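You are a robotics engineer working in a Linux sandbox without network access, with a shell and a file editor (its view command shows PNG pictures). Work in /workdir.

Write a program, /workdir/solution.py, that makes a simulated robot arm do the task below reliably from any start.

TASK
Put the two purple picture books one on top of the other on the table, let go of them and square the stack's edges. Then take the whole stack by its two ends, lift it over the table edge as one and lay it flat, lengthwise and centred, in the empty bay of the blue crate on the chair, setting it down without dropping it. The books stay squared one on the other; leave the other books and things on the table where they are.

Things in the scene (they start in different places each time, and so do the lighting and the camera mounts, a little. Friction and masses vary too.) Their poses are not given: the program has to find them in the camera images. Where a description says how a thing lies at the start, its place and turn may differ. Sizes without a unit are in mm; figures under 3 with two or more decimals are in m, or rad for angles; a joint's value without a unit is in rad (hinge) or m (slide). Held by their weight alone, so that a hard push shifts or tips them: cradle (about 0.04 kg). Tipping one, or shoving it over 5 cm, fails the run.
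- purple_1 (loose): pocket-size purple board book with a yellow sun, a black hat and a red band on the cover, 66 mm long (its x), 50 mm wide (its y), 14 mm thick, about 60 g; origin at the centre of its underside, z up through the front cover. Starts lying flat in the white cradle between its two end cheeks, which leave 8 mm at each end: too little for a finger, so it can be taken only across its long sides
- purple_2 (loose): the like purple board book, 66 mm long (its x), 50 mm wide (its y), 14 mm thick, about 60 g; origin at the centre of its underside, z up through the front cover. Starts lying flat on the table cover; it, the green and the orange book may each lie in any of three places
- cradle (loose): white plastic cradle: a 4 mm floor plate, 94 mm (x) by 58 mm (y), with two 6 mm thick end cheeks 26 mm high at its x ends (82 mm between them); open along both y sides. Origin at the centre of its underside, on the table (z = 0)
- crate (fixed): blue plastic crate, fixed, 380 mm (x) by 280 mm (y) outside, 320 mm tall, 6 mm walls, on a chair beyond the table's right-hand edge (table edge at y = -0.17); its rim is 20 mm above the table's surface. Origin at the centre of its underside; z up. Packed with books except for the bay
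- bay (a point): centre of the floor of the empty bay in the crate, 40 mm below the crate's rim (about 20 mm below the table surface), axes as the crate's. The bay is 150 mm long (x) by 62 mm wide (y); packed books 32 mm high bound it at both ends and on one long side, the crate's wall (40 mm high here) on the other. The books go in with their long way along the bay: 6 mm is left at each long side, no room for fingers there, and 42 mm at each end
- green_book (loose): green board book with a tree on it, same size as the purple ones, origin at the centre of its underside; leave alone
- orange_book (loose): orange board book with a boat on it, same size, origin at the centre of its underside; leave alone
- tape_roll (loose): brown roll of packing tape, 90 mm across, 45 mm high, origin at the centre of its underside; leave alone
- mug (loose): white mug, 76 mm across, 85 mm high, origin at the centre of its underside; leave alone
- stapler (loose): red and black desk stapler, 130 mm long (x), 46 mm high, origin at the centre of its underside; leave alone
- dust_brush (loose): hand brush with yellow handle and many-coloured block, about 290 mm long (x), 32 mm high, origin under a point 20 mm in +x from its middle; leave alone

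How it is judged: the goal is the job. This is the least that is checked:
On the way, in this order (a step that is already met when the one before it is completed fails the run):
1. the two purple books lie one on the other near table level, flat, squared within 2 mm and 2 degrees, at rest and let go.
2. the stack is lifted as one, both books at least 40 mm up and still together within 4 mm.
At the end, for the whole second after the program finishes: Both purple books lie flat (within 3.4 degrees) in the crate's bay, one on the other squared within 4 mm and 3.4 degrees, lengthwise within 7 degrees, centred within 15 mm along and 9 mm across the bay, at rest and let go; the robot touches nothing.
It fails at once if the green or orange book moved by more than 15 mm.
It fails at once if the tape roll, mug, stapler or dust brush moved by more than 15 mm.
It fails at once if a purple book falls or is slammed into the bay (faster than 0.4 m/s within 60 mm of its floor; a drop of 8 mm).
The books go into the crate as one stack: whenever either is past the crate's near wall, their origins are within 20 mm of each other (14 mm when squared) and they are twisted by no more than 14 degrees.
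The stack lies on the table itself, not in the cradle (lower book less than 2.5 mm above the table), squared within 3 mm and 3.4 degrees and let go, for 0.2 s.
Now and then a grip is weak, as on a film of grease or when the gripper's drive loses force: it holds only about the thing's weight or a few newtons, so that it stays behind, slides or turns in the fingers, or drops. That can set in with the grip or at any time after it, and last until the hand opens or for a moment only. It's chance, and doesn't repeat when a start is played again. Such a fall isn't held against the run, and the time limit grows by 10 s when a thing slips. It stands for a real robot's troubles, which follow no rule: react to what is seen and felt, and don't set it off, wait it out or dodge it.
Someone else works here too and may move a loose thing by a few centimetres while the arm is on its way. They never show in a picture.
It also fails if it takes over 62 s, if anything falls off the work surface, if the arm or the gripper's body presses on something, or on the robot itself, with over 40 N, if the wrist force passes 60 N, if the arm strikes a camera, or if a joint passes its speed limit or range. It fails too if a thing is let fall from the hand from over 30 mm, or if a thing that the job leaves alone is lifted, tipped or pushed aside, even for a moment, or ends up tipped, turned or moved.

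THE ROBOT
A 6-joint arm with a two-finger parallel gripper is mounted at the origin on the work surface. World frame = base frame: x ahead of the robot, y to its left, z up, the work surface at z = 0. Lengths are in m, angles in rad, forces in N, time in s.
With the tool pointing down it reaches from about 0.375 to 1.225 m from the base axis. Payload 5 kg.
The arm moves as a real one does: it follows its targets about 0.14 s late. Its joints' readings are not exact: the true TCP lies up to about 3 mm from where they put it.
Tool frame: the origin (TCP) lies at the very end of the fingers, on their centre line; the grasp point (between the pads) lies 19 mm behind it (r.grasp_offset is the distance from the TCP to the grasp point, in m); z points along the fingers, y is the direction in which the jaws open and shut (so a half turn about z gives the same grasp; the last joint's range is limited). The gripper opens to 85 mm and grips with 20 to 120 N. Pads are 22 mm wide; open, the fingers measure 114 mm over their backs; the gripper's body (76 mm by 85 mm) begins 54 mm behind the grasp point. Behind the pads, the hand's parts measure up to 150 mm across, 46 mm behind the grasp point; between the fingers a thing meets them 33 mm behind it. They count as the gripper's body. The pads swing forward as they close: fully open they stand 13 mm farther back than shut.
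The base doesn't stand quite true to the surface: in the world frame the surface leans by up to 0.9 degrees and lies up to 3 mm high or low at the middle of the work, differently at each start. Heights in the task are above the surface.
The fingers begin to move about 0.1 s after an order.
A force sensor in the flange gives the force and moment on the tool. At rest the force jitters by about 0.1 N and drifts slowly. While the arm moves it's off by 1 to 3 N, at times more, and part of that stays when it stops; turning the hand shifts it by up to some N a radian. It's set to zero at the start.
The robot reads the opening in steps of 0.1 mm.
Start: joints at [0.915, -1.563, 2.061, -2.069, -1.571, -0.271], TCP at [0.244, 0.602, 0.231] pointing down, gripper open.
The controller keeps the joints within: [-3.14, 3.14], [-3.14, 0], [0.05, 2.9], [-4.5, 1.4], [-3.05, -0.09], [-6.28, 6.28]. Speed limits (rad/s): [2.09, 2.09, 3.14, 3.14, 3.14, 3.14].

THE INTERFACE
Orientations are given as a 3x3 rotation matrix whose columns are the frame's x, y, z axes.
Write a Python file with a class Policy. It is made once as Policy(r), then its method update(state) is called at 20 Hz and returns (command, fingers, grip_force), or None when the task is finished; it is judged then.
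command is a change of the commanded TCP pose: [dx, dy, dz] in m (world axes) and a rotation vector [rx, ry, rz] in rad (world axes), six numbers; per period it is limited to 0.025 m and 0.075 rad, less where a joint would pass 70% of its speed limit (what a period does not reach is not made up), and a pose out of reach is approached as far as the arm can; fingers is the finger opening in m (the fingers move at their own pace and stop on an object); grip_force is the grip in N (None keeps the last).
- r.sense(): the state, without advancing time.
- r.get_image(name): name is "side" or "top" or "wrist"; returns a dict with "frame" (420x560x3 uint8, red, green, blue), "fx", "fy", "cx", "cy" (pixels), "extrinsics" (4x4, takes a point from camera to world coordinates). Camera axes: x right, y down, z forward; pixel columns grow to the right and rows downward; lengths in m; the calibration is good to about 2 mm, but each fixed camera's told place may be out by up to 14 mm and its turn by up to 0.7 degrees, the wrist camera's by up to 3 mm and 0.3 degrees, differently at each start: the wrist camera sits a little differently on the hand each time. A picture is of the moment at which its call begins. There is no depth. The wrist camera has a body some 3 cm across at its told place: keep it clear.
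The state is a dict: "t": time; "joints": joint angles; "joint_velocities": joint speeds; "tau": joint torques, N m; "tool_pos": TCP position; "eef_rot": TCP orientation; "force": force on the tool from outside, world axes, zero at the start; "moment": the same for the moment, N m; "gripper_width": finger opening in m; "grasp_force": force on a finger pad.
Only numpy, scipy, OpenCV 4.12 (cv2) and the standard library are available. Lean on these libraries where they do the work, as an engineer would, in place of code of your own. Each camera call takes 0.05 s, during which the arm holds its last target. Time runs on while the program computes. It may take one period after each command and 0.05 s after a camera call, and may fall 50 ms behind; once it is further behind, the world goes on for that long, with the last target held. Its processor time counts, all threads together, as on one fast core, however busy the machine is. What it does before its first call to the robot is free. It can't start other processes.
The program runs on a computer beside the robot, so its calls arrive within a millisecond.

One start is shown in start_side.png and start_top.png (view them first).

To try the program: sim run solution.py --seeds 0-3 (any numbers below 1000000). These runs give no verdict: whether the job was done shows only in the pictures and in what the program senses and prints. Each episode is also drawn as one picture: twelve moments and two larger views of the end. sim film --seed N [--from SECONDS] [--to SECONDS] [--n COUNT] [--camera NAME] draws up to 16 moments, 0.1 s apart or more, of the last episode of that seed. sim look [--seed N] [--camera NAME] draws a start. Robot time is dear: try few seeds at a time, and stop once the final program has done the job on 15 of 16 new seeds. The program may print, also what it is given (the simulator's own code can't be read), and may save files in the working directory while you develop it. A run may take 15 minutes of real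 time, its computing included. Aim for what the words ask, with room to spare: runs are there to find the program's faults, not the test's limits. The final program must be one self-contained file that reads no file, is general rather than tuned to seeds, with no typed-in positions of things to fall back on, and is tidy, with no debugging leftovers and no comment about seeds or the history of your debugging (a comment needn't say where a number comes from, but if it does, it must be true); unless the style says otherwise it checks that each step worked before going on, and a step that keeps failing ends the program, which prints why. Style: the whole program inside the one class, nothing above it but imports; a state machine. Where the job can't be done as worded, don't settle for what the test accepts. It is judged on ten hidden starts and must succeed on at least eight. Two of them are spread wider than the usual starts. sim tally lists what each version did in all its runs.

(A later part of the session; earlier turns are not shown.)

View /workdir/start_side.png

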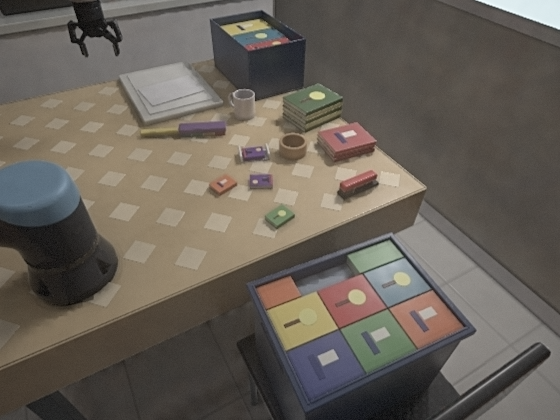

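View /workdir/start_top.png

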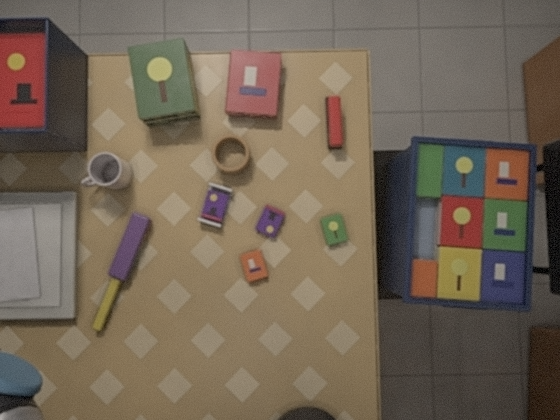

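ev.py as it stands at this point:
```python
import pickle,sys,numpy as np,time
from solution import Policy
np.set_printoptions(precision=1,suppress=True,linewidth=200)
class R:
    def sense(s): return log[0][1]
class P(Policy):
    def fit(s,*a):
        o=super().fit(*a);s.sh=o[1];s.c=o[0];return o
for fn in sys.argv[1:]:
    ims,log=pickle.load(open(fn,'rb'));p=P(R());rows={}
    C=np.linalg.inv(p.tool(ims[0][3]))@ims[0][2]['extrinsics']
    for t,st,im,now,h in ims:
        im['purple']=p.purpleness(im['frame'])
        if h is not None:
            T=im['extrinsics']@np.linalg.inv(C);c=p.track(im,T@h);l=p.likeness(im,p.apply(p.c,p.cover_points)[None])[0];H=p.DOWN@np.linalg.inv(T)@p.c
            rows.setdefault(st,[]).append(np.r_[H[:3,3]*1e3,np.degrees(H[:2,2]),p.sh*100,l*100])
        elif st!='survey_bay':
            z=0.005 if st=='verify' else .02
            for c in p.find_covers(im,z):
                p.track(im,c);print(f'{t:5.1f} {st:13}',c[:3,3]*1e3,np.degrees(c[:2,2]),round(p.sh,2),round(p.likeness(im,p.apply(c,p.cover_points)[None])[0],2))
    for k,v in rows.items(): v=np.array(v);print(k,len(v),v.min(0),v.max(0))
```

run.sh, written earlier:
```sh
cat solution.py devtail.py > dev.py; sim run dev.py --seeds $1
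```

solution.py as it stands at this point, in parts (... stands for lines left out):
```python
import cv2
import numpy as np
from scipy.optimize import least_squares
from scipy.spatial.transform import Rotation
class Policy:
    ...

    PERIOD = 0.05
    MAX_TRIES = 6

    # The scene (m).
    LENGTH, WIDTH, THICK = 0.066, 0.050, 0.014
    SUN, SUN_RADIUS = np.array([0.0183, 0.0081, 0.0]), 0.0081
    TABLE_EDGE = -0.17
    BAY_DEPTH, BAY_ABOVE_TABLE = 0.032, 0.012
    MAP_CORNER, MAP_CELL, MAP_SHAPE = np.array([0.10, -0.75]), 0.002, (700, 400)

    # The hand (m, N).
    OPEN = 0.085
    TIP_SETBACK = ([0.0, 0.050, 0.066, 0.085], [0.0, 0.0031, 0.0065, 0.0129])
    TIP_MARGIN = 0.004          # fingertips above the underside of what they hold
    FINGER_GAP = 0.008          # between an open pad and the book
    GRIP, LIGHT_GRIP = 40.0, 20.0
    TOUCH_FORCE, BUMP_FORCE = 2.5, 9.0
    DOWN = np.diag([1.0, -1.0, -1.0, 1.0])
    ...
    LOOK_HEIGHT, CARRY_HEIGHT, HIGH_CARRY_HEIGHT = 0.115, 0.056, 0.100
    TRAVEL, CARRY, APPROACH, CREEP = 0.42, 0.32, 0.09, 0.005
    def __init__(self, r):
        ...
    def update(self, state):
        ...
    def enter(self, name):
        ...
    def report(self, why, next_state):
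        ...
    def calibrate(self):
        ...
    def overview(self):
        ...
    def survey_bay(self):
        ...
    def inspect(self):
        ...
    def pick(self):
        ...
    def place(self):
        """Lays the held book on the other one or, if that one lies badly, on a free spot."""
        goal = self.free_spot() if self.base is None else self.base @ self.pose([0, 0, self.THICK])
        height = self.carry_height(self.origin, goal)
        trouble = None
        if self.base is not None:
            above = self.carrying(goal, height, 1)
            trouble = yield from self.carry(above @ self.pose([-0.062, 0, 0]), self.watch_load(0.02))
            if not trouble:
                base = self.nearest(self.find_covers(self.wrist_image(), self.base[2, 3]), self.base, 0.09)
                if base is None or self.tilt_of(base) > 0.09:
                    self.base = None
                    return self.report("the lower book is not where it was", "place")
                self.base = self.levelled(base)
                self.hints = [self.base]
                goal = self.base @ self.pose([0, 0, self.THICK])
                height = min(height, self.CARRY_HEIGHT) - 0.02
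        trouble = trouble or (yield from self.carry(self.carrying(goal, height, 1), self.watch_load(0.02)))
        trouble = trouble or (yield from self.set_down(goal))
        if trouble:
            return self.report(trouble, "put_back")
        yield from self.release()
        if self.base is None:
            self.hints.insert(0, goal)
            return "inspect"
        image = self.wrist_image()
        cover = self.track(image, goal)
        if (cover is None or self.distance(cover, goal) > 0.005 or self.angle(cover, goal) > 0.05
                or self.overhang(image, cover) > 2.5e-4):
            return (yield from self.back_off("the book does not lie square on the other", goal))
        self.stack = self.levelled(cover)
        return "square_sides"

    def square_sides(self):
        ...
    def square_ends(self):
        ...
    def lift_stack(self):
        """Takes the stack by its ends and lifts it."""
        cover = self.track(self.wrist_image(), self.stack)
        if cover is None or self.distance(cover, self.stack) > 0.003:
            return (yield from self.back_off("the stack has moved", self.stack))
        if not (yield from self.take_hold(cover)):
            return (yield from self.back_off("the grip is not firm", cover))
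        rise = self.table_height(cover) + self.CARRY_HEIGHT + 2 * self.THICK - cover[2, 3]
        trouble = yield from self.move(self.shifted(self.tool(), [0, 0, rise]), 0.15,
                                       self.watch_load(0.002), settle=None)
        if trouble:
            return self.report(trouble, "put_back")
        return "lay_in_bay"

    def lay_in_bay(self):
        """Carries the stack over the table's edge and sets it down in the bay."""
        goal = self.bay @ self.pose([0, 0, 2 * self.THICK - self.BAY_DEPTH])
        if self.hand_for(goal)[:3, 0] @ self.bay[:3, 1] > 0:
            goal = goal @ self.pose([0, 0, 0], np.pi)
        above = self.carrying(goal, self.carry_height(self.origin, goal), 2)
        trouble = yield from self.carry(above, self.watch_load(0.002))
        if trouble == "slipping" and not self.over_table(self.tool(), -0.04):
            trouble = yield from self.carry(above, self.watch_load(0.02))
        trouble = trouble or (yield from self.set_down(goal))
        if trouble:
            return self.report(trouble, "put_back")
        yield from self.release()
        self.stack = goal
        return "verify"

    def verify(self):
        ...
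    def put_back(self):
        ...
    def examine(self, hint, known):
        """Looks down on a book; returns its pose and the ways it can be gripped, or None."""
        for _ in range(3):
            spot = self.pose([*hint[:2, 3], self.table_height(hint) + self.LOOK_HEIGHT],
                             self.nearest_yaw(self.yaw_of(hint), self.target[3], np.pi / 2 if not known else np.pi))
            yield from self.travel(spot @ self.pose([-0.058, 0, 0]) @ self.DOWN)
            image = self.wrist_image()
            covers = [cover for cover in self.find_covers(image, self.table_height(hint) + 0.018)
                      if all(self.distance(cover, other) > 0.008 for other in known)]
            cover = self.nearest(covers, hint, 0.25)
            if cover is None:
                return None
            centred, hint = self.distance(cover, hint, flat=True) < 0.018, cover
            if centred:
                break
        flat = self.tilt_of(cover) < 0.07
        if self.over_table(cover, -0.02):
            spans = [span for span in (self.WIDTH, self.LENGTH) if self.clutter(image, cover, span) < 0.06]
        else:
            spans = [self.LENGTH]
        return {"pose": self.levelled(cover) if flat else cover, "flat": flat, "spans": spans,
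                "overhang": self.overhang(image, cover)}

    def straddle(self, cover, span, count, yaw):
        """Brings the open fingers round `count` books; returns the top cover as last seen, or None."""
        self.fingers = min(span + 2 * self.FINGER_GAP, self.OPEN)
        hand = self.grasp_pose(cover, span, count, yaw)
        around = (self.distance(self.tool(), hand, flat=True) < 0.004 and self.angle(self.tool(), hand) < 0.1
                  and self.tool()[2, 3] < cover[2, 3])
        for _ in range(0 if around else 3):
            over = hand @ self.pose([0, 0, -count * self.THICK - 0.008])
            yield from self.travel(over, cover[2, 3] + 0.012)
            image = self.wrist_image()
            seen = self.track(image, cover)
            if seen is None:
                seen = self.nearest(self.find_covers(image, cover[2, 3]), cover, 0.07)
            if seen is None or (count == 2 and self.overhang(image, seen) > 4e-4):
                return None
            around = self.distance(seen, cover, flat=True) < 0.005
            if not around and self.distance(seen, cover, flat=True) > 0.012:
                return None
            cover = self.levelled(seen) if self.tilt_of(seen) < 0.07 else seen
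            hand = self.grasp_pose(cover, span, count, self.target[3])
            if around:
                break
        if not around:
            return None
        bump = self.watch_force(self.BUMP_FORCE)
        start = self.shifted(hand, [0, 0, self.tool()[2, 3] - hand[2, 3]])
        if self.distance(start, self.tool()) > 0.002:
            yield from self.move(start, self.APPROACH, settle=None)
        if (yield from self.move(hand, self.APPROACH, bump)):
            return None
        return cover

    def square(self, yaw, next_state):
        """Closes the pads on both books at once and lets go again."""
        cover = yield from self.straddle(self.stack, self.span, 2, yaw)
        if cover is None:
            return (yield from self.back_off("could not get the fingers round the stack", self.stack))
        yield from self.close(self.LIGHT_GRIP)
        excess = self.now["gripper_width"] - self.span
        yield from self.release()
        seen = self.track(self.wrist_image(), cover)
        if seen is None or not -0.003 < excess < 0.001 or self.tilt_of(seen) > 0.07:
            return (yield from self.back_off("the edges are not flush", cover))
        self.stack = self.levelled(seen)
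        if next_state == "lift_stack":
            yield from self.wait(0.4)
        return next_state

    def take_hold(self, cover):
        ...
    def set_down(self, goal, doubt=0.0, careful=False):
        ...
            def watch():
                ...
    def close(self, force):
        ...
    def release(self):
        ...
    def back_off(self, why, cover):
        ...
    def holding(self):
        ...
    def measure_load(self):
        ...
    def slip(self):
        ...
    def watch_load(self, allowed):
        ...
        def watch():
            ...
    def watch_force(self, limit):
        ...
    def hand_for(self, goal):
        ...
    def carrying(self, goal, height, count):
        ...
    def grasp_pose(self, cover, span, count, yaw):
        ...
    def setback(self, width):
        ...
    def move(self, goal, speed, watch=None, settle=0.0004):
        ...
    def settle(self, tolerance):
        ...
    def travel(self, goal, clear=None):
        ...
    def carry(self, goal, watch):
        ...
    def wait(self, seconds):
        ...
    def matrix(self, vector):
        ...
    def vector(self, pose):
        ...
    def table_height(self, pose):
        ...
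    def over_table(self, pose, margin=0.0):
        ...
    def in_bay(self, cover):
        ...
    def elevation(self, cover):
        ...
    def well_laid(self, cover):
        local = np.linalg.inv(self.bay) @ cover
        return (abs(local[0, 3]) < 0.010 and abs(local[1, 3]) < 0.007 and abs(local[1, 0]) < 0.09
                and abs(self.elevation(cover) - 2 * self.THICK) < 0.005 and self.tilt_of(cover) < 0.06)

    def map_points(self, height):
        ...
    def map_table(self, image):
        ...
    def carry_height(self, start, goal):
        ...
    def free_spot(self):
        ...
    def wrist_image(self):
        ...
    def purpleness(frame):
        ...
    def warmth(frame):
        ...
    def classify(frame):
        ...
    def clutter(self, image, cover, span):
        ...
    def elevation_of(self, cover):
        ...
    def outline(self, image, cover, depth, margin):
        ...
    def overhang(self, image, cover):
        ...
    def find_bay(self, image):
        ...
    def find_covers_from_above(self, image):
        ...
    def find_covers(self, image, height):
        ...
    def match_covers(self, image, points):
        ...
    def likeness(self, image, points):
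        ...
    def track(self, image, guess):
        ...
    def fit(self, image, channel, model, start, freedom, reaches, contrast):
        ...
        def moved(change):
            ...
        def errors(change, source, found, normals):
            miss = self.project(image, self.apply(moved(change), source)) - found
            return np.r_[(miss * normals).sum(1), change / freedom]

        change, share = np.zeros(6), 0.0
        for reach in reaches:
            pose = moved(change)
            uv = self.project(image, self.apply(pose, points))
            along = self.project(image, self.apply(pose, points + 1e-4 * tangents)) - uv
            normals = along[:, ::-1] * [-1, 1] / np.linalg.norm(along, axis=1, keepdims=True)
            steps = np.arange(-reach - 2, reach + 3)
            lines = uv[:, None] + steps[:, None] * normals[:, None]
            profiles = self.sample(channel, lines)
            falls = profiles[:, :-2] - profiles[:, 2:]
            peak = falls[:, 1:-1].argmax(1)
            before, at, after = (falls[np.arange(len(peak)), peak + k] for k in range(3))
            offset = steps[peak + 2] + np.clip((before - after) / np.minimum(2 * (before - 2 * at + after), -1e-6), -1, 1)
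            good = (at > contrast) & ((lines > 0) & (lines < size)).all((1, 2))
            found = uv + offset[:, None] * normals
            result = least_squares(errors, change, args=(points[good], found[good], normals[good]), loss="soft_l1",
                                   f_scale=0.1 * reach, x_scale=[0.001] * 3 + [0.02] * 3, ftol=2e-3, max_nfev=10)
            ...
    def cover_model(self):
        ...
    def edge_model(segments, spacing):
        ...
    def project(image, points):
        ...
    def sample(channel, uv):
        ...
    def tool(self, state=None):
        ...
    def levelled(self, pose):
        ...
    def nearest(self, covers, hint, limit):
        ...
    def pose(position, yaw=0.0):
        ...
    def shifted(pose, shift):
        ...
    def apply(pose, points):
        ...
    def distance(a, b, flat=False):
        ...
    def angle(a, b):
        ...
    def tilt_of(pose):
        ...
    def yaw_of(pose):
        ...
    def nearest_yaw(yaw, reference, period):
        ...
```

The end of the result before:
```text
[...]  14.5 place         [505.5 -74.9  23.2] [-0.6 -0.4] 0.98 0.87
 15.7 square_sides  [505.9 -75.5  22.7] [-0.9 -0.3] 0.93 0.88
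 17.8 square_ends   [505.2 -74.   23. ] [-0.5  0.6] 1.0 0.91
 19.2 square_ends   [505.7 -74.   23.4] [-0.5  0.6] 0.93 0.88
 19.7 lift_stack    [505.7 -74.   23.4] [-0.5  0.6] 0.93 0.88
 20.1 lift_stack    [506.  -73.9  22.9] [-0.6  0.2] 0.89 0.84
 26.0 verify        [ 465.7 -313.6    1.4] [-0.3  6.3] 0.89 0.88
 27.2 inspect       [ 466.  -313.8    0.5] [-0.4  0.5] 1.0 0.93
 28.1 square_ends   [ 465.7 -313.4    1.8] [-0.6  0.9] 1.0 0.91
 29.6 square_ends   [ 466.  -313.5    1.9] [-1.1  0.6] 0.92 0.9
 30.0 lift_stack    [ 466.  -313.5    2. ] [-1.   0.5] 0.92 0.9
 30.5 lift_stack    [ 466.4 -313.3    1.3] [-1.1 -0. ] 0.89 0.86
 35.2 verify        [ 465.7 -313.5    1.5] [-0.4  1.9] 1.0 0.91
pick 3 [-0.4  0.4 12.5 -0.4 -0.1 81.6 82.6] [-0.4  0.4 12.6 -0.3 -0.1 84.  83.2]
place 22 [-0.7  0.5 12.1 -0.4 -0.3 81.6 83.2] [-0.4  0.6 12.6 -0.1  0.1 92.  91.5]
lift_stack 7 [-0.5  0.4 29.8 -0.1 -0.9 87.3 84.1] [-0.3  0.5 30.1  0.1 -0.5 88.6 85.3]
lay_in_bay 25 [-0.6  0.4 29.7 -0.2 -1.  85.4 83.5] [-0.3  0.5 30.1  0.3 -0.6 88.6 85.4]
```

```bash
cd /workdir; python3 - <<'E'
import pickle,numpy as np,cv2
from solution import Policy
ims,log=pickle.load(open('d/run_26562306321.pk','rb'))
class R:
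    def sense(s): return log[0][1]
p=Policy(R());o=[]
for t,st,im,now,h in ims:
    if st=='verify':
        im['purple']=p.purpleness(im['frame']);c=p.find_covers(im,.003)[0]
        for f in (im['frame'][...,::-1],cv2.cvtColor(np.clip(im['purple']*1.5+100,0,255).astype('u1'),8)):
            f=cv2.resize(f,None,fx=4,fy=4,interpolation=cv2.INTER_CUBIC)
            for q in p.project(im,p.apply(c,p.cover_edges[0])): cv2.circle(f,((q+.5)*4).astype(int).tolist(),2,(0,255,0),-1)
            o.append(f[650:1300,550:1300])
cv2.imwrite('m.png',np.vstack([np.hstack(o[:2]),np.hstack(o[2:])]))
E
```

View /workdir/m.png

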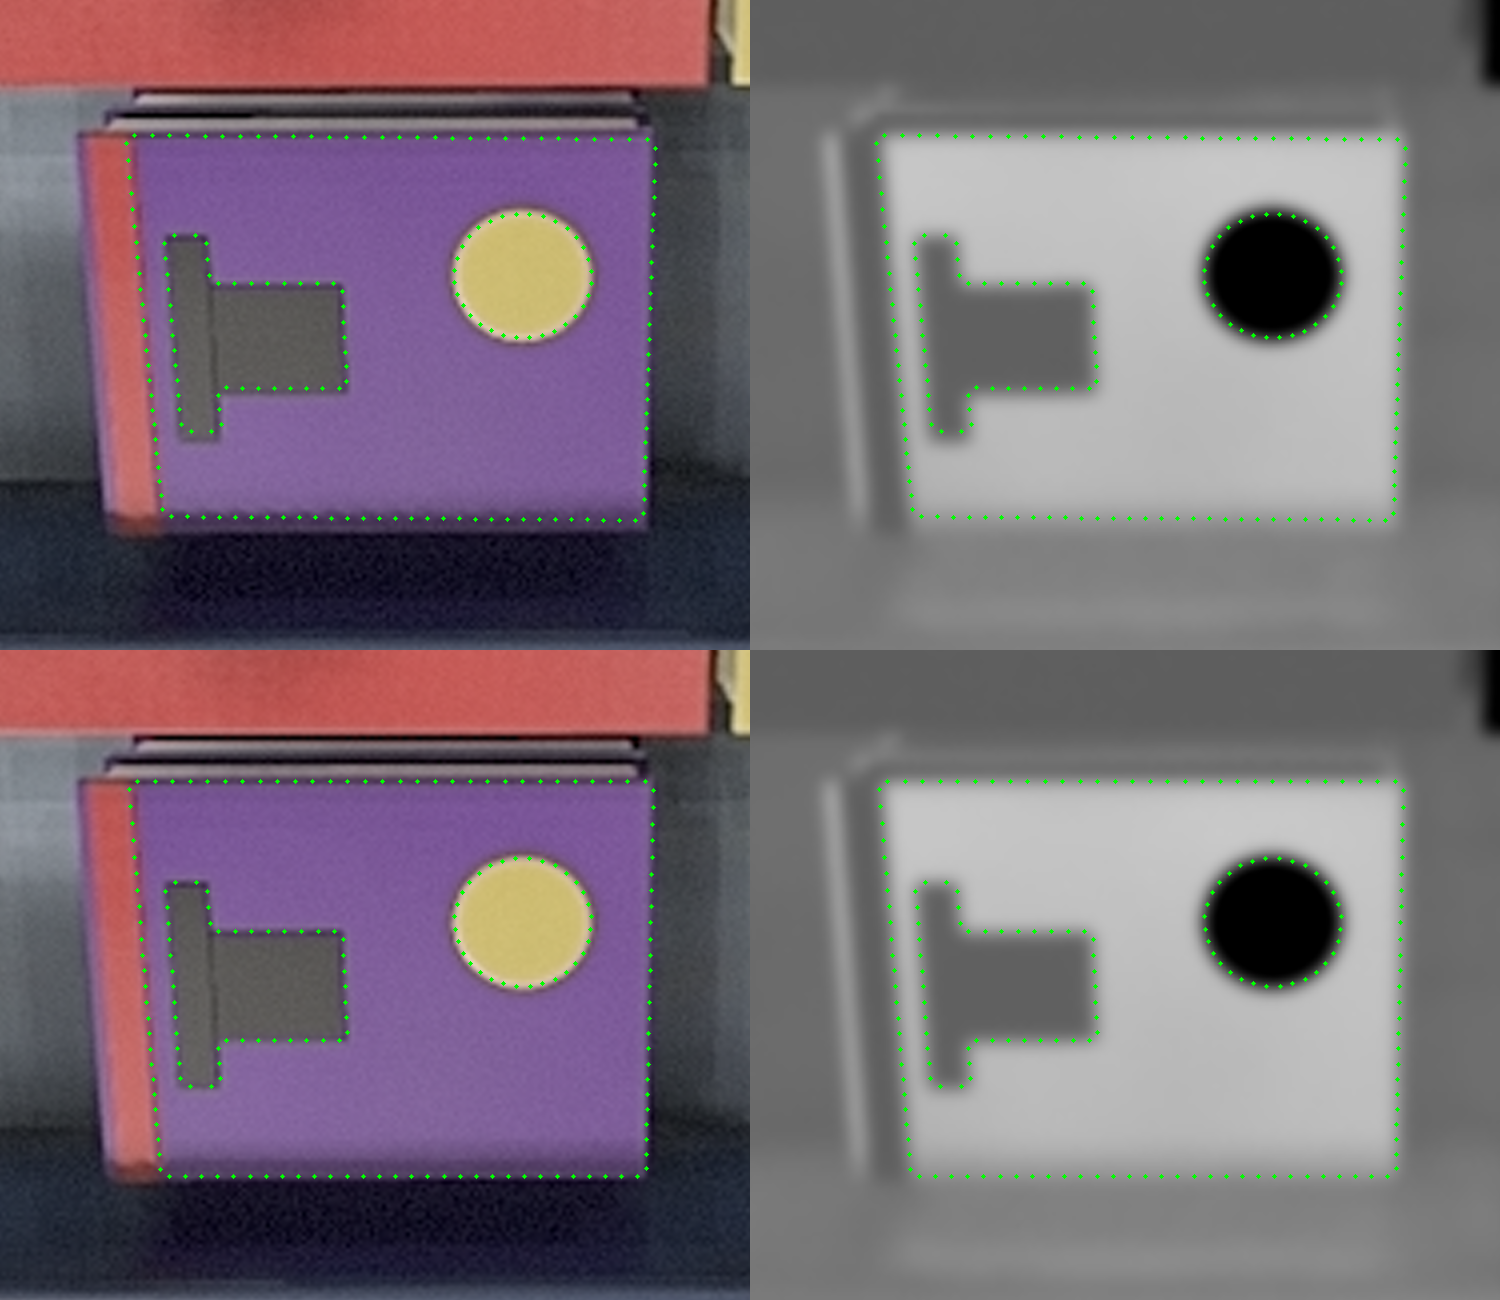

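```bash
cd /workdir; python3 - <<'E'
s=open('/workdir/solution.py').read()
def rep(a,b,n=1):
    global s
    assert s.count(a)==n,(a,s.count(a));s=s.replace(a,b)
rep('loss="soft_l1"','loss="cauchy"')
rep("f_scale=0.1 * reach","f_scale=0.15 * reach")
rep("    TABLE_EDGE = -0.17\n","    FLAT = 0.12                 # rad; a book that leans on something is tilted by more\n    TABLE_EDGE = -0.17\n")
rep("self.tilt_of(base) > 0.09","self.tilt_of(base) > self.FLAT")
rep("self.tilt_of(cover) < 0.07","self.tilt_of(cover) < self.FLAT")
rep("self.tilt_of(seen) < 0.07","self.tilt_of(seen) < self.FLAT")
rep("self.tilt_of(seen) > 0.07","self.tilt_of(seen) > self.FLAT")
rep("< 0.005 and self.tilt_of(cover) < 0.06","< 0.004 and self.tilt_of(cover) < self.FLAT")
rep("self.angle(cover, goal) > 0.05","self.angle(self.levelled(cover), goal) > 0.04")
rep("watch_load(0.002)","watch_load(0.0025)",2)
open('/workdir/solution.py','w').write(s)
E
python3 ev.py d/run_26562306321.pk | tail -12; python3 off.py | tail -12; sh run.sh 10-15
```

```text
 20.1 lift_stack    [506.  -74.   23.1] [-0.3  0.2] 0.87 0.84
 26.0 verify        [ 465.7 -313.7    1.4] [-0.3  6.8] 0.84 0.87
 27.2 inspect       [ 466.  -313.8    0.6] [-0.2  0.5] 1.0 0.93
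 28.1 square_ends   [ 465.7 -313.5    1.9] [-0.7  0.9] 1.0 0.91
 29.6 square_ends   [ 466.  -313.6    2.2] [-0.6  0.4] 0.9 0.9
 30.0 lift_stack    [ 466.  -313.6    2.2] [-0.6  0.5] 0.92 0.9
 30.5 lift_stack    [ 466.4 -313.3    1.2] [-0.9 -0.3] 0.87 0.86
 35.2 verify        [ 465.7 -313.5    1.6] [-0.3  2. ] 1.0 0.91
pick 3 [-0.3  0.4 12.8 -0.4 -0.1 81.  82.9] [-0.2  0.4 12.9 -0.3 -0.  82.8 83.4]
place 22 [-0.6  0.4 12.3 -0.5 -0.1 80.4 83.3] [-0.2  0.5 13.  -0.2  0.3 91.4 91.5]
lift_stack 7 [-0.4  0.3 29.8 -0.1 -0.8 83.5 83.9] [-0.1  0.4 30.3  0.1 -0.2 88.6 85.5]
lay_in_bay 25 [-0.6  0.3 29.8 -0.3 -0.8 77.8 83.1] [-0.1  0.5 30.4  0.3 -0.2 88.6 85.5]
b0_0.12 0.032 [(array([421.184, 294.082,  13.906]), array([-33.827,   0.334]), np.float32(0.0), np.float32(0.73421717), np.float64(0.0))]
b0_0.07 0.023 [(array([421.327, 294.006,  15.045]), array([-33.865,   0.626]), np.float32(0.0), np.float32(0.8377525), np.float64(0.0))]
b0_0.04 0.025 [(array([421.444, 293.879,  15.784]), array([-33.923,   0.847]), np.float32(0.0), np.float32(0.88111585), np.float64(0.0))]
b0_rot 0.029 [(array([421.103, 291.918,  15.39 ]), array([-33.859,   0.946]), np.float32(0.06518308), np.float32(0.77118844), np.float64(0.0))]
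b1_0.12 0.038 [(array([503.56 , -72.62 ,   9.977]), array([165.986,   0.233]), np.float32(0.0), np.float32(0.0), np.float64(0.0))]
b1_0.07 0.02 [(array([503.784, -72.73 ,  10.733]), array([165.987,   0.383]), np.float32(0.0), np.float32(0.0), np.float64(0.0))]
b1_0.04 0.024 [(array([503.931, -72.761,  11.118]), array([166.026,   0.411]), np.float32(0.32370582), np.float32(0.0), np.float64(0.0))]
b1_rot 0.02 [(array([504.426, -74.761,  11.346]), array([165.783,   0.802]), np.float32(0.0), np.float32(0.0), np.float64(0.0))]
[ 0.464 -0.312  0.012] 0.05235987755982989
[ 0.465 -0.312  0.01 ] 0.04181069839907199 1.0
[ 0.454 -0.314  0.012] 0.0
[ 0.466 -0.312  0.009] 0.042141834064337615 0.9915254237288136
seed 10: stopped at 69.57 s: the program stopped with an error, or used up its computing time (69.57 s, 0.12 s of it while the program computed)
  peaks (forces smoothed over 0.04 s; joint_speed as a share of its limit): {'wrist_N': 17.37, 'joint_speed': 0.5}
  printed:
    Traceback (most recent call last):
      File "/workdir/dev.py", line 936, in update
        if out is None: s.save()
                        ~~~~~~^^
      File "/workdir/dev.py", line 939, in save
        _pk.dump((s.ims,s.log),open(s.fn,'wb')); print('timeline',' '.join(s.tl))
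        ~~~~~~~~^^^^^^^^^^^^^^^^^^^^^^^^^^^^^^^
    OSError: [Errno 27] File too large
    d/run_60560995470.pk
     3.02 bay ('[ 570.6 -312.7   11.7]', '[-7.3  0. ]') shift [ 0.6 -8.7] mount [ 1.9 -2.3 -0.5]
     4.82 examine (('[395.2 212.2  15.9]', '[-107.1    0. ]'), [0.05, 0.066], 0, np.float64(16.2))
     6.27 examine (('[521.6 189.2  18.8]', '[-2.6  0. ]'), [0.05], 0, np.float64(19.0))
     8.22 closed pick 49.0 42.1 [ 2.2 -2.9  5.1]
    12.0 s, place: slipping -> put_back
    17.62 set_down None err [-0.2  0.1  0.1] held ('[-0.3  0.5  8.4]', '[-179.8    0.1]') slip 4.1 Fz [-0.1 -0.5 -0.6  2. ]
    19.17 examine (('[521.9 188.8  19.1]', '[-2.7  0. ]'), [0.05], 0, np.float64(17.4))
    21.57 examine (('[395.1 212.2  16.7]', '[-107.    0.]'), [0.05, 0.066], 0, np.float64(14.8))
    24.52 closed pick 49.0 42.2 [ 2.1 -3.1  5. ]
    32.32 set_down None err [0.  0.  0.6] held ('[-0.5  0.6 12.2]', '[-179.7    0.6]') slip 0.2 Fz [-0.5 -0.7  0.1  2.7]
    33.52 closed square_sides 49.7 20.9 [-0.9 -0.4  3.7]
    37.07 closed square_ends 65.7 23.0 [2.1 1.7 2.5]
    38.22 closed lift_stack 65.4 44.5 [2.6 1.7 0.6]
    44.72 set_down None err [ 0.1  0.1 -2.9] held ('[-0.4  0.5 29.7]', '[-89.8   0.8]') slip 0.2 Fz [-0.6 -0.6 -0.2 14.2]
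    45.9 s, verify: the stack does not lie as it should -> inspect
    45.92 FINAL (('[  0.5  -0.5 -19.4]', '[179.    0.8]'), 0)
    47.12 examine (('[ 571.3 -314.    -7.8]', '[171.6   0. ]'), [0.066], 0, np.float64(12.5))
    47.1 s, inspect: only one book is seen -> overview
    52.87 examine None
    54.72 examine (('[392.3 214.5  15.5]', '[-107.    0.]'), [0.05, 0.066], 0, np.float64(13.6))
    54.7 s, inspect: only one book is seen -> overview
    59.42 examine None
    61.27 examine (('[392.3 214.5  15.5]', '[-107.    0.]'), [0.05, 0.066], 0, np.float64(13.6))
    61.3 s, inspect: only one book is seen -> overview
    65.97 examine None
    67.82 examine (('[392.3 214.5  15.4]', '[-107.    0.]'), [0.05, 0.066], 0, np.float64(13.5))
    67.8 s, inspect: only one book is seen -> overview
    giving up: step 'inspect' keeps failing
seed 11: ran (27.97 s, 0.07 s of it while the program computed)
  peaks (forces smoothed over 0.04 s; joint_speed as a share of its limit): {'wrist_N': 9.05, 'joint_speed': 0.47}
  printed:
    d/run_60761037975.pk
     2.98 bay ('[ 491.8 -296.2   10.6]', '[-10.2   0. ]') shift [11.8 -4.2] mount [-0.8 -2.6 -0.7]
     4.08 examine (('[ 693.4 -113.9   11.1]', '[-152.8    0. ]'), [0.05, 0.066], 0, np.float64(12.5))
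     6.12 examine (('[374.6 454.5  10.1]', '[-8.2  0. ]'), [0.05], 0, np.float64(11.6))
     8.12 closed pick 49.0 41.2 [-2.7  1.6  6. ]
    14.43 set_down None err [ 0.2  0.  -0.6] held ('[1.  0.4 9.2]', '[0.  0.8]') slip 4.2 Fz [-0.   0.1  1.9  3.1]
    15.68 closed square_sides 49.7 22.2 [2.4 3.8 2.1]
    19.32 closed square_ends 65.7 22.9 [-1.3  4.2  1.9]
    20.48 closed lift_stack 65.3 46.3 [-0.9  4.   3.5]
    25.43 set_down None err [-0.1 -0.2 -0.6] held ('[-0.   0.5 30.6]', '[-90.   1.]') slip 0.3 Fz [-0.8 -0.7 -0.9  5.8]
    26.6 s, verify: the stack lies in the bay -> done
    26.62 FINAL (('[-0.6 -0.6 -5.1]', '[-179.7    1.2]'), 0)
    timeline overview@0.1 survey_bay@0.1 inspect@3.0 pick@6.1 place@9.0 square_sides@14.7 square_ends@15.9 lift_stack@20.0 lay_in_bay@21.3 verify@25.7 done@26.6
seed 12: ran (26.33 s, 0.08 s of it while the program computed)
  peaks (forces smoothed over 0.04 s; joint_speed as a share of its limit): {'wrist_N': 9.67, 'joint_speed': 0.58}
  printed:
    d/run_60765103672.pk
     2.93 bay ('[ 498.8 -271.9   14.7]', '[-6.9  0. ]') shift [  0.8 -13.9] mount [ 0.2 -0.4  3.3]
     4.13 examine (('[449.1  13.4  11.4]', '[93.4  0. ]'), [0.05, 0.066], 0, np.float64(8.6))
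     5.53 examine (('[490.9 385.5  14.9]', '[-24.3   0. ]'), [0.05], 0, np.float64(12.2))
     7.48 closed pick 49.0 41.5 [0.5 2.2 5.7]
    12.78 set_down None err [0.1 0.3 1.4] held ('[ 0.   0.4 13.6]', '[-0.   1.1]') slip 0.6 Fz [-0.2 -0.3 -0.2  2.5]
    13.98 closed square_sides 49.7 21.2 [-0.8 -0.2  4.1]
    17.48 closed square_ends 65.7 21.9 [ 1.6 -0.5  3.3]
    18.63 closed lift_stack 65.4 43.4 [ 1.1 -0.3  6.7]
    23.78 set_down None err [-0.1 -0.  -0.6] held ('[-0.4  0.4 30.5]', '[-90.1   0.4]') slip 0.3 Fz [-0.7 -1.1 -1.   4.1]
    25.0 s, verify: the stack lies in the bay -> done
    24.98 FINAL (('[-0.4 -0.4 -4.9]', '[-179.6    1.3]'), 0)
    timeline overview@0.1 survey_bay@0.1 inspect@2.9 pick@5.5 place@8.2 square_sides@13.0 square_ends@14.2 lift_stack@18.2 lay_in_bay@19.5 verify@24.0 done@25.0
seed 13: ran (26.77 s, 0.12 s of it while the program computed)
  peaks (forces smoothed over 0.04 s; joint_speed as a share of its limit): {'wrist_N': 8.61, 'joint_speed': 0.62}; upsets: ['purple_2 was moved 32 mm at 1.8 s']
  printed:
    d/run_60622158286.pk
     2.92 bay ('[ 555.8 -277.8   12.1]', '[-4.8  0. ]') shift [-14.2 -11.8] mount [-1.5 -1.2  2.1]
     4.57 examine (('[569.3 -52.2  12.2]', '[49.2  0. ]'), [0.05, 0.066], 0, np.float64(12.1))
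     6.12 examine (('[556.9 427.1  18.7]', '[-31.7   0. ]'), [0.05], 0, np.float64(18.6))
     8.07 closed pick 49.0 42.4 [ 2.8 -3.4  3.9]
    13.42 set_down None err [-0.  -0.  -0.2] held ('[-0.3  0.4 12.7]', '[-179.8    0.4]') slip 0.4 Fz [0.2 0.5 0.3 5.2]
    14.62 closed square_sides 49.7 21.6 [ 7.1 -2.1  1.7]
    18.17 closed square_ends 65.7 22.7 [5.5 2.8 2.3]
    19.32 closed lift_stack 65.4 45.8 [5.6 2.6 4.1]
    24.12 set_down None err [-0.1  0.  -1.1] held ('[ 0.2  0.3 30.9]', '[90.   0.6]') slip 0.3 Fz [-1.  -0.9 -1.2  2.1]
    25.4 s, verify: the stack lies in the bay -> done
    25.37 FINAL (('[-0.3 -0.4 -6.2]', '[-0.2  1.4]'), 0)
    timeline overview@0.1 survey_bay@0.1 inspect@2.9 pick@6.1 place@8.8 square_sides@13.7 square_ends@14.9 lift_stack@18.9 lay_in_bay@20.2 verify@24.4 done@25.4
seed 14: ran (26.15 s, 0.05 s of it while the program computed)
  peaks (forces smoothed over 0.04 s; joint_speed as a share of its limit): {'wrist_N': 10.51, 'joint_speed': 0.48}
  printed:
    d/run_10305138335.pk
     2.85 bay ('[ 528.9 -309.7   13.6]', '[8.8 0. ]') shift [  0.9 -13.7] mount [-0.7 -2.2  1.3]
     4.15 examine (('[550.3  31.   11.5]', '[-93.7   0. ]'), [0.05, 0.066], 0, np.float64(9.9))
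     5.75 examine (('[393.6 244.7  13.7]', '[-8.4  0. ]'), [0.05], 0, np.float64(12.1))
     7.75 closed pick 49.1 40.3 [-1.4  1.   7.3]
    12.70 set_down None err [ 0.1 -0.   0.5] held ('[ 0.2  0.4 13.5]', '[0.1 1.1]') slip 0.4 Fz [-0.8 -0.3 -0.2  7. ]
    13.90 closed square_sides 49.7 21.9 [0.4 1.4 2. ]
    17.40 closed square_ends 65.7 23.0 [-0.   1.3  2.2]
    18.55 closed lift_stack 65.4 45.1 [-0.   1.1  5. ]
    23.60 set_down None err [-0.1 -0.1 -0.1] held ('[ 0.2  0.4 30.6]', '[-90.    1.1]') slip 0.2 Fz [-0.5 -0.6 -0.6  2.1]
    24.8 s, verify: the stack lies in the bay -> done
    24.80 FINAL (('[-0.2 -0.4 -4.8]', '[-179.6    1.3]'), 0)
    timeline overview@0.1 survey_bay@0.1 inspect@2.9 pick@5.8 place@8.6 square_sides@12.9 square_ends@14.2 lift_stack@18.1 lay_in_bay@19.4 verify@23.9 done@24.8
seed 15: ran (27.23 s, 0.08 s of it while the program computed)
  peaks (forces smoothed over 0.04 s; joint_speed as a share of its limit): {'wrist_N': 9.4, 'joint_speed': 0.59}
  printed:
    d/run_10972699718.pk
     2.98 bay ('[ 548.5 -278.5    5.8]', '[-9.8  0. ]') shift [ -1.5 -10.5] mount [ 2.8 -0.8  3. ]
     5.13 examine (('[476.3 398.4  17.1]', '[15.9  0. ]'), [0.05], 0, np.float64(23.4))
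     6.33 examine (('[541.7 144.3  10.4]', '[-26.8   0. ]'), [0.05, 0.066], 0, np.float64(16.6))
     8.93 closed pick 49.0 42.4 [ 1.4 -1.8  5.1]
    13.33 set_down None err [ 0.2 -0.   1.2] held ('[ 0.3  0.2 13.5]', '[-0.1  0.2]') slip 0.1 Fz [0.7 0.5 1.6 7.9]
    14.53 closed square_sides 49.7 22.0 [ 1.2 -3.5  2. ]
    18.08 closed square_ends 65.7 23.0 [-2.5 -4.6  2.9]
    19.23 closed lift_stack 65.4 45.1 [-2.3 -4.6  4.4]
    24.68 set_down None err [-0.2 -0.1 -0.1] held ('[-0.1  0.2 30.7]', '[90.2  1. ]') slip 0.5 Fz [-0.7 -0.8 -0.9  2.7]
    25.9 s, verify: the stack lies in the bay -> done
    25.88 FINAL (('[-0.2  0.1 -5.1]', '[-0.2  0.7]'), 0)
    timeline overview@0.1 survey_bay@0.1 inspect@3.0 pick@6.3 place@9.8 square_sides@13.6 square_ends@14.8 lift_stack@18.8 lay_in_bay@20.1 verify@24.9 done@25.9
seed 10 drawn, picture: /workdir/pics/film_17_10.png
seed 11 drawn, picture: /workdir/pics/film_17_11.png
seed 12 drawn, picture: /workdir/pics/film_17_12.png
seed 13 drawn, picture: /workdir/pics/film_17_13.png
seed 14 drawn, picture: /workdir/pics/film_17_14.png
seed 15 drawn, picture: /workdir/pics/film_17_15.png
6 run
```

```bash
cd /workdir; sim film --seed 10 --from 37.5 --to 41 --n 12 --camera wrist; sim film --seed 10 --from 9 --to 13 --n 12 --camera wrist; python3 ev.py d/run_60761037975.pk d/run_60765103672.pk d/run_60622158286.pk d/run_10305138335.pk d/run_10972699718.pk | grep -v '^ '; python3 - <<'E'
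import pickle,numpy as np
ims,log=pickle.load(open('d/run_60761037975.pk','rb'))
print([(round(t,2),round(float(h[2,3])*1e3,1),round(n['grasp_force']),round(n['gripper_width']*1e3,1)) for t,st,im,n,h in ims if h is not None and t<15])
E
ls -la d
```

```text
picture: /workdir/pics/part_0_10.png
picture: /workdir/pics/part_1_10.png
pick 3 [-0.1  0.3 13.4 -0.4  1.4 84.  89.7] [ 0.2  0.5 14.  -0.2  1.8 94.7 90.2]
place 20 [ 0.2  0.3  9.2 -0.5  0.5 79.8 83.3] [ 1.3  0.5 14.3  0.7  1.9 95.5 92.3]
lift_stack 3 [-0.2  0.5 30.2 -1.   0.2 85.4 80.8] [-0.2  0.5 30.3 -1.   0.3 86.7 80.9]
lay_in_bay 15 [-0.3  0.5 30.2 -1.1  0.1 84.2 73.8] [-0.   0.5 30.6 -0.7  0.7 86.7 80.2]
pick 3 [-0.3  0.4 12.9 -0.8  0.2 80.4 87.3] [-0.2  0.5 13.  -0.7  0.2 81.6 88.3]
place 18 [-0.3  0.4 12.9 -0.8  0.2 79.1 85.4] [ 0.   0.6 13.5 -0.6  0.8 86.5 91.9]
lift_stack 3 [-0.5  0.5 30.3 -0.2 -0.4 81.  77.8] [-0.4  0.5 30.4 -0.1 -0.4 83.5 78.1]
lay_in_bay 16 [-0.5  0.3 30.3 -0.3 -0.4 81.6 77.8] [-0.2  0.5 30.7  0.3 -0.  87.3 84.1]
pick 3 [-0.3  0.4 12.8 -0.5  0.2 81.9 70.7] [-0.2  0.4 12.9 -0.4  0.4 85.6 72.1]
place 18 [-0.4  0.4 12.4 -0.5  0.2 73.4 69.4] [-0.2  0.5 12.9 -0.   0.5 90.4 85. ]
lift_stack 3 [ 0.1  0.3 30.6 -0.1  0.2 84.8 82. ] [ 0.1  0.4 30.7 -0.1  0.3 86.1 83.3]
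lay_in_bay 16 [ 0.1  0.2 30.6 -0.4  0.  82.9 74. ] [ 0.3  0.4 31.1  0.7  0.7 91.8 87.1]
pick 3 [-0.1  0.4 13.1 -0.6  0.5 81.6 90.1] [-0.1  0.4 13.1 -0.5  0.5 82.8 91.2]
place 16 [-0.   0.4 13.  -0.6  0.4 79.8 88.1] [ 0.2  0.4 13.5 -0.4  1.  86.5 92.2]
lift_stack 3 [ 0.2  0.3 30.6 -1.1  0.6 82.9 82.7] [ 0.3  0.3 30.8 -1.   0.7 83.5 83.2]
lay_in_bay 16 [ 0.   0.3 30.3 -1.1  0.5 82.9 78.6] [ 0.3  0.5 30.7 -0.7  1.  88.6 87.1]
pick 3 [ 0.3  0.2 13.5 -0.3  0.3 88.7 84.3] [ 0.4  0.2 13.7 -0.2  0.4 91.  84.5]
place 14 [ 0.2  0.2 13.3 -0.2  0.1 88.7 84.7] [ 0.3  0.3 13.5 -0.   0.5 93.2 89.2]
lift_stack 3 [-0.3  0.3 30.3  0.1 -0.1 77.8 77.1] [-0.2  0.3 30.3  0.1 -0.1 80.4 78.3]
lay_in_bay 18 [-0.3  0.1 30.3  0.1 -0.2 72.2 73.2] [-0.   0.3 30.7  1.   0.7 82.3 78.9]
[(8.38, -13.2, 41, 49.0), (8.62, -13.4, 41, 49.0), (8.88, -14.0, 41, 49.0), (9.18, -14.0, 41, 49.0), (9.43, -14.0, 41, 49.0), (9.68, -14.1, 41, 49.0), (9.93, -14.0, 41, 49.0), (10.18, -14.0, 41, 49.0), (10.43, -14.3, 34, 49.2), (10.68, -14.1, 47, 48.7), (10.93, -9.7, 47, 48.7), (11.18, -9.7, 47, 48.7), (11.43, -9.5, 47, 48.7), (11.68, -9.5, 47, 48.7), (12.03, -9.5, 47, 48.7), (12.28, -9.5, 47, 48.7), (12.53, -9.5, 47, 48.7), (12.78, -9.4, 47, 48.7), (13.07, -9.4, 47, 48.7), (13.43, -9.4, 47, 48.7), (13.68, -9.5, 47, 48.7), (13.97, -9.2, 47, 48.7), (14.28, -9.2, 47, 48.7)]
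total 335528
drwxr-xr-x 2 agent agent     4096 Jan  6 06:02 .
drwxr-xr-x 4 agent agent     4096 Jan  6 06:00 ..
-rw-r--r-- 1 agent agent        0 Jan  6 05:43 flag
-rw-r--r-- 1 agent agent 12422299 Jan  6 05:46 probe_1799214406361042581.pk
-rw-r--r-- 1 agent agent  9390495 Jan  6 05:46 probe_a.pk
-rw-r--r-- 1 agent agent 35582929 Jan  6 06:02 run_10305138335.pk
-rw-r--r-- 1 agent agent 35596225 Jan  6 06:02 run_10972699718.pk
-rw-r--r-- 1 agent agent 54054756 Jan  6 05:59 run_26562306321.pk
-rw-r--r-- 1 agent agent 67108864 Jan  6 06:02 run_60560995470.pk
-rw-r--r-- 1 agent agent 37706128 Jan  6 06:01 run_60622158286.pk
-rw-r--r-- 1 agent agent 37722031 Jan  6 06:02 run_60761037975.pk
-rw-r--r-- 1 agent agent 36995670 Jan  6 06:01 run_60765103672.pk
-rw-r--r-- 1 agent agent  2118430 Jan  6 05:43 start_1799214225701026724.pk
-rw-r--r-- 1 agent agent  2118430 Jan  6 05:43 start_1799214225817321324.pk
-rw-r--r-- 1 agent agent  2118430 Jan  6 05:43 start_1799214225938975688.pk
-rw-r--r-- 1 agent agent  2118430 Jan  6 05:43 start_1799214226705701454.pk
-rw-r--r-- 1 agent agent  2118430 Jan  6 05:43 start_1799214228887559472.pk
-rw-r--r-- 1 agent agent  2118430 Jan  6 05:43 start_1799214229029788939.pk
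-rw-r--r-- 1 agent agent  2118430 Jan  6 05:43 start_1799214229402149621.pk
-rw-r--r-- 1 agent agent  2118430 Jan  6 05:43 start_1799214230712967370.pk
```

View /workdir/pics/part_0_10.png

View /workdir/pics/part_1_10.png

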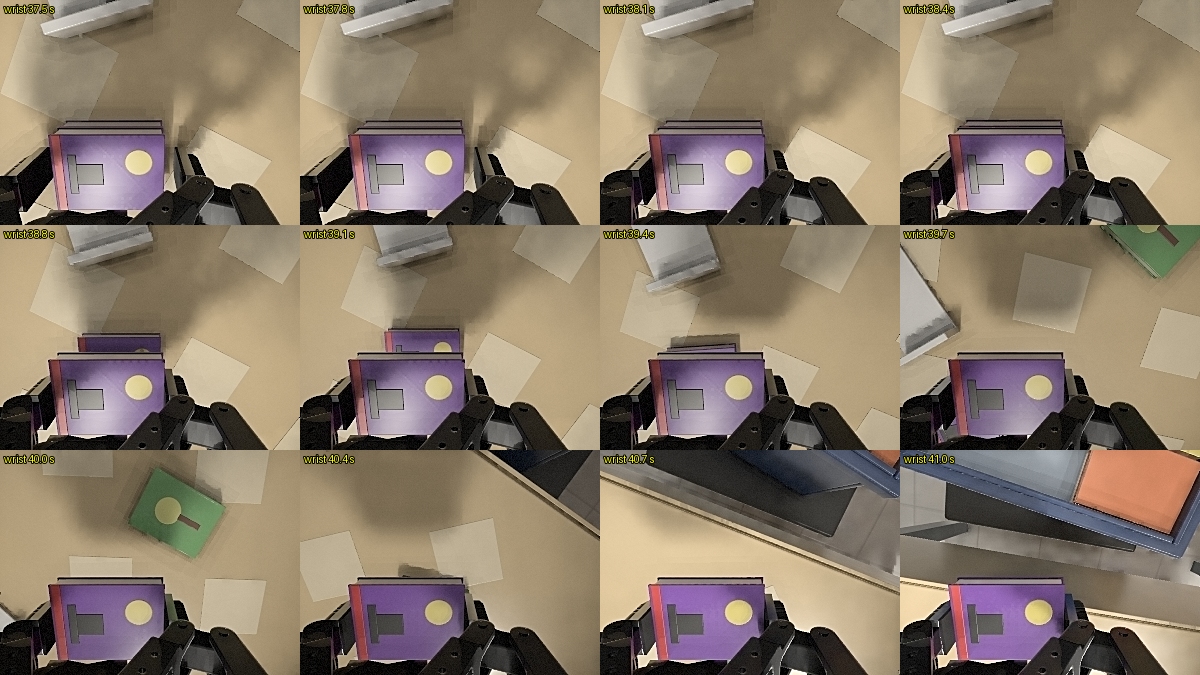

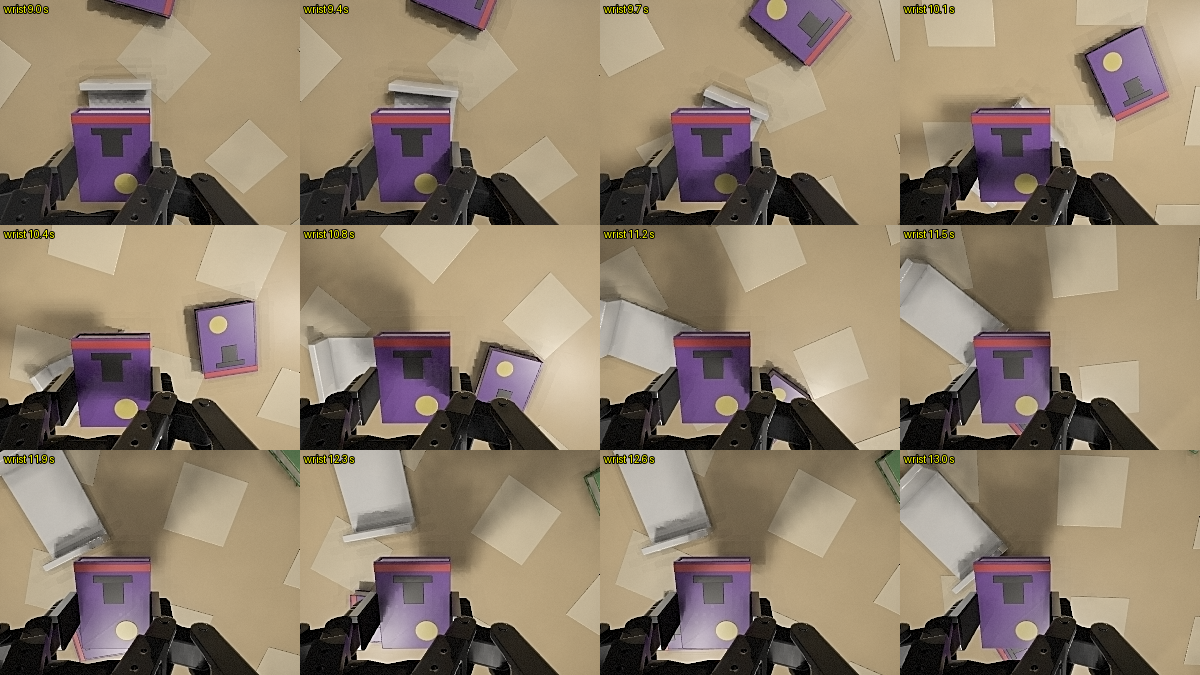

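```bash
cd /workdir; rm d/run_60560995470.pk; cat > prof.py <<'E'
import pickle,sys,numpy as np,cv2,glob
from solution import Policy
np.set_printoptions(precision=0,suppress=True,linewidth=250)
class R:
    def sense(s): return log[0][1]
o=[]
for fn in sorted(glob.glob('d/run_*.pk')):
    ims,log=pickle.load(open(fn,'rb'));p=Policy(R());C=np.linalg.inv(p.tool(ims[0][3]))@ims[0][2]['extrinsics']
    S=[i for i in ims if i[4] is not None and i[1] in('lift_stack','lay_in_bay')][:17:2][:9];row=[]
    for t,st,im,now,h in S:
        T=im['extrinsics']@np.linalg.inv(C);c=p.levelled(T@h);sg=np.sign(h[0,1])
        d,x=np.meshgrid(np.arange(-.005,.05,.0005),np.arange(-.04,.04,.0005),indexing='ij')
        uv=p.project(im,p.apply(c,np.dstack([x,0*x+sg*.025,-d])));row.append(p.sample(im['frame'],uv)[...,::-1])
        pr=np.median(p.sample(p.purpleness(im['frame']),uv)[:,30:-30],1)
        if len(row) in(2,5,9):print(sg,pr[10::4])
    while len(row)<9: row.append(row[0]*0)
    o.append(np.hstack(row))
cv2.imwrite('m.png',np.vstack(o))
ims,log=pickle.load(open('d/run_60761037975.pk','rb'))
print([(round(s['t'],2),round(s['grasp_force']),round(s['gripper_width']*1e3,1)) for _,s,_ in log if 10.2<s['t']<11.1])
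E
python3 prof.py
```

View /workdir/m.png

```text
1.0 [ 43.  16.  -8. -15. -11.   4.  22.  23.   7.  -9. -15. -11.   1.  12.   9.  -5. -20. -27. -29. -29. -29. -29. -29. -29. -29.]
1.0 [ 56.  30.   0. -11.  -8.   7.  27.  33.  19.   1.  -7.  -3.  11.  27.  34.  29.  22.  17.  15.  13.  11.  10.   9.   9.   9.]
1.0 [50. 26.  2. -5. -2. 11. 25. 25. 13.  3. -1. -2. -2. -2. -2. -2. -2. -2. -3. -3. -3. -3. -3. -3. -3.]
-1.0 [ 41.  25.  16.  18.  19.  19.  17.  16.  17.  19.  20.  19.  18.  14.   6.  -6. -16. -20. -22. -23. -24. -24. -25. -25. -25.]
-1.0 [ 67.  59.  53.  52.  52.  51.  52.  52.  51.  49.  46.  45.  44.  38.  23.   1. -19. -27. -30. -30. -29. -29. -29. -29. -28.]
-1.0 [50. 36. 28. 28. 28. 27. 26. 26. 26. 24. 21. 18. 13.  6.  1. -1. -1. -2. -2. -2. -2. -2. -2. -2. -2.]
1.0 [ 35.   8.  -8. -11.  -9.  -2.   4.   8.   3.  -4.  -6.  -2.   6.   8.  -2. -16. -25. -28. -28. -29. -29. -29. -28. -28. -28.]
1.0 [ 37.  14.  -5. -11.  -8.   3.  14.  19.  12.   2.   0.   6.  16.  20.  18.  12.   8.   7.   7.   7.   7.   7.   7.   8.   8.]
1.0 [35. 13. -4. -9. -7.  0.  8. 10.  7.  1. -2. -3. -3. -3. -3. -3. -3. -3. -3. -3. -3. -3. -3. -3. -3.]
-1.0 [ 35.  18.   3.  -0.  -0.  -0.   0.   0.  -1.  -2.  -2.  -3.  -3.  -5. -11. -18. -24. -27. -28. -27. -27. -26. -26. -26. -25.]
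-1.0 [61. 45. 34. 31. 31. 31. 30. 30. 29. 29. 28. 27. 27. 25. 21. 15. 11.  9.  9.  9.  9.  9.  9.  9.  9.]
-1.0 [59. 38. 24. 22. 21. 21. 21. 16.  8.  2. -0. -1. -1. -1. -1. -1. -1. -1. -2. -2. -2. -2. -2. -2. -2.]
1.0 [ 46.  10. -14. -17.  -8.  10.  20.   5. -13. -21. -19. -10.   6.  17.  12.  -6. -23. -31. -34. -34. -34. -35. -35. -35. -35.]
1.0 [55. 29.  0. -6.  1. 19. 35. 36. 24.  8. -0.  6. 22. 36. 36. 25. 15. 11. 10. 10. 10. 10. 10. 10. 10.]
1.0 [53. 26.  1. -6. -2. 14. 29. 26. 12.  2. -2. -3. -3. -3. -3. -3. -3. -3. -3. -3. -3. -3. -3. -3. -3.]
1.0 [ 43.  15. -13. -23. -23. -14.  -2.   1.  -8. -18. -22. -20. -13.  -6.  -8. -19. -27. -31. -31. -31. -31. -31. -31. -31. -31.]
1.0 [ 66.  41.   6. -13. -11.   8.  34.  42.  27.   4.  -7.  -7.   8.  27.  34.  29.  20.  14.  12.  12.  12.  12.  12.  12.  12.]
1.0 [57. 34.  6. -7. -7. -0.  5.  6.  2. -2. -3. -3. -3. -3. -3. -3. -3. -3. -3. -3. -3. -3. -3. -3. -3.]
[(10.28, 41, 49.0), (10.32, 41, 49.0), (10.38, 41, 49.0), (10.43, 34, 49.2), (10.53, 4, 49.8), (10.57, 47, 48.7), (10.62, 47, 48.7), (10.68, 47, 48.7), (10.78, 47, 48.7), (10.82, 47, 48.7), (10.88, 47, 48.7), (10.93, 47, 48.7), (11.03, 47, 48.7), (11.07, 47, 48.7)]
```

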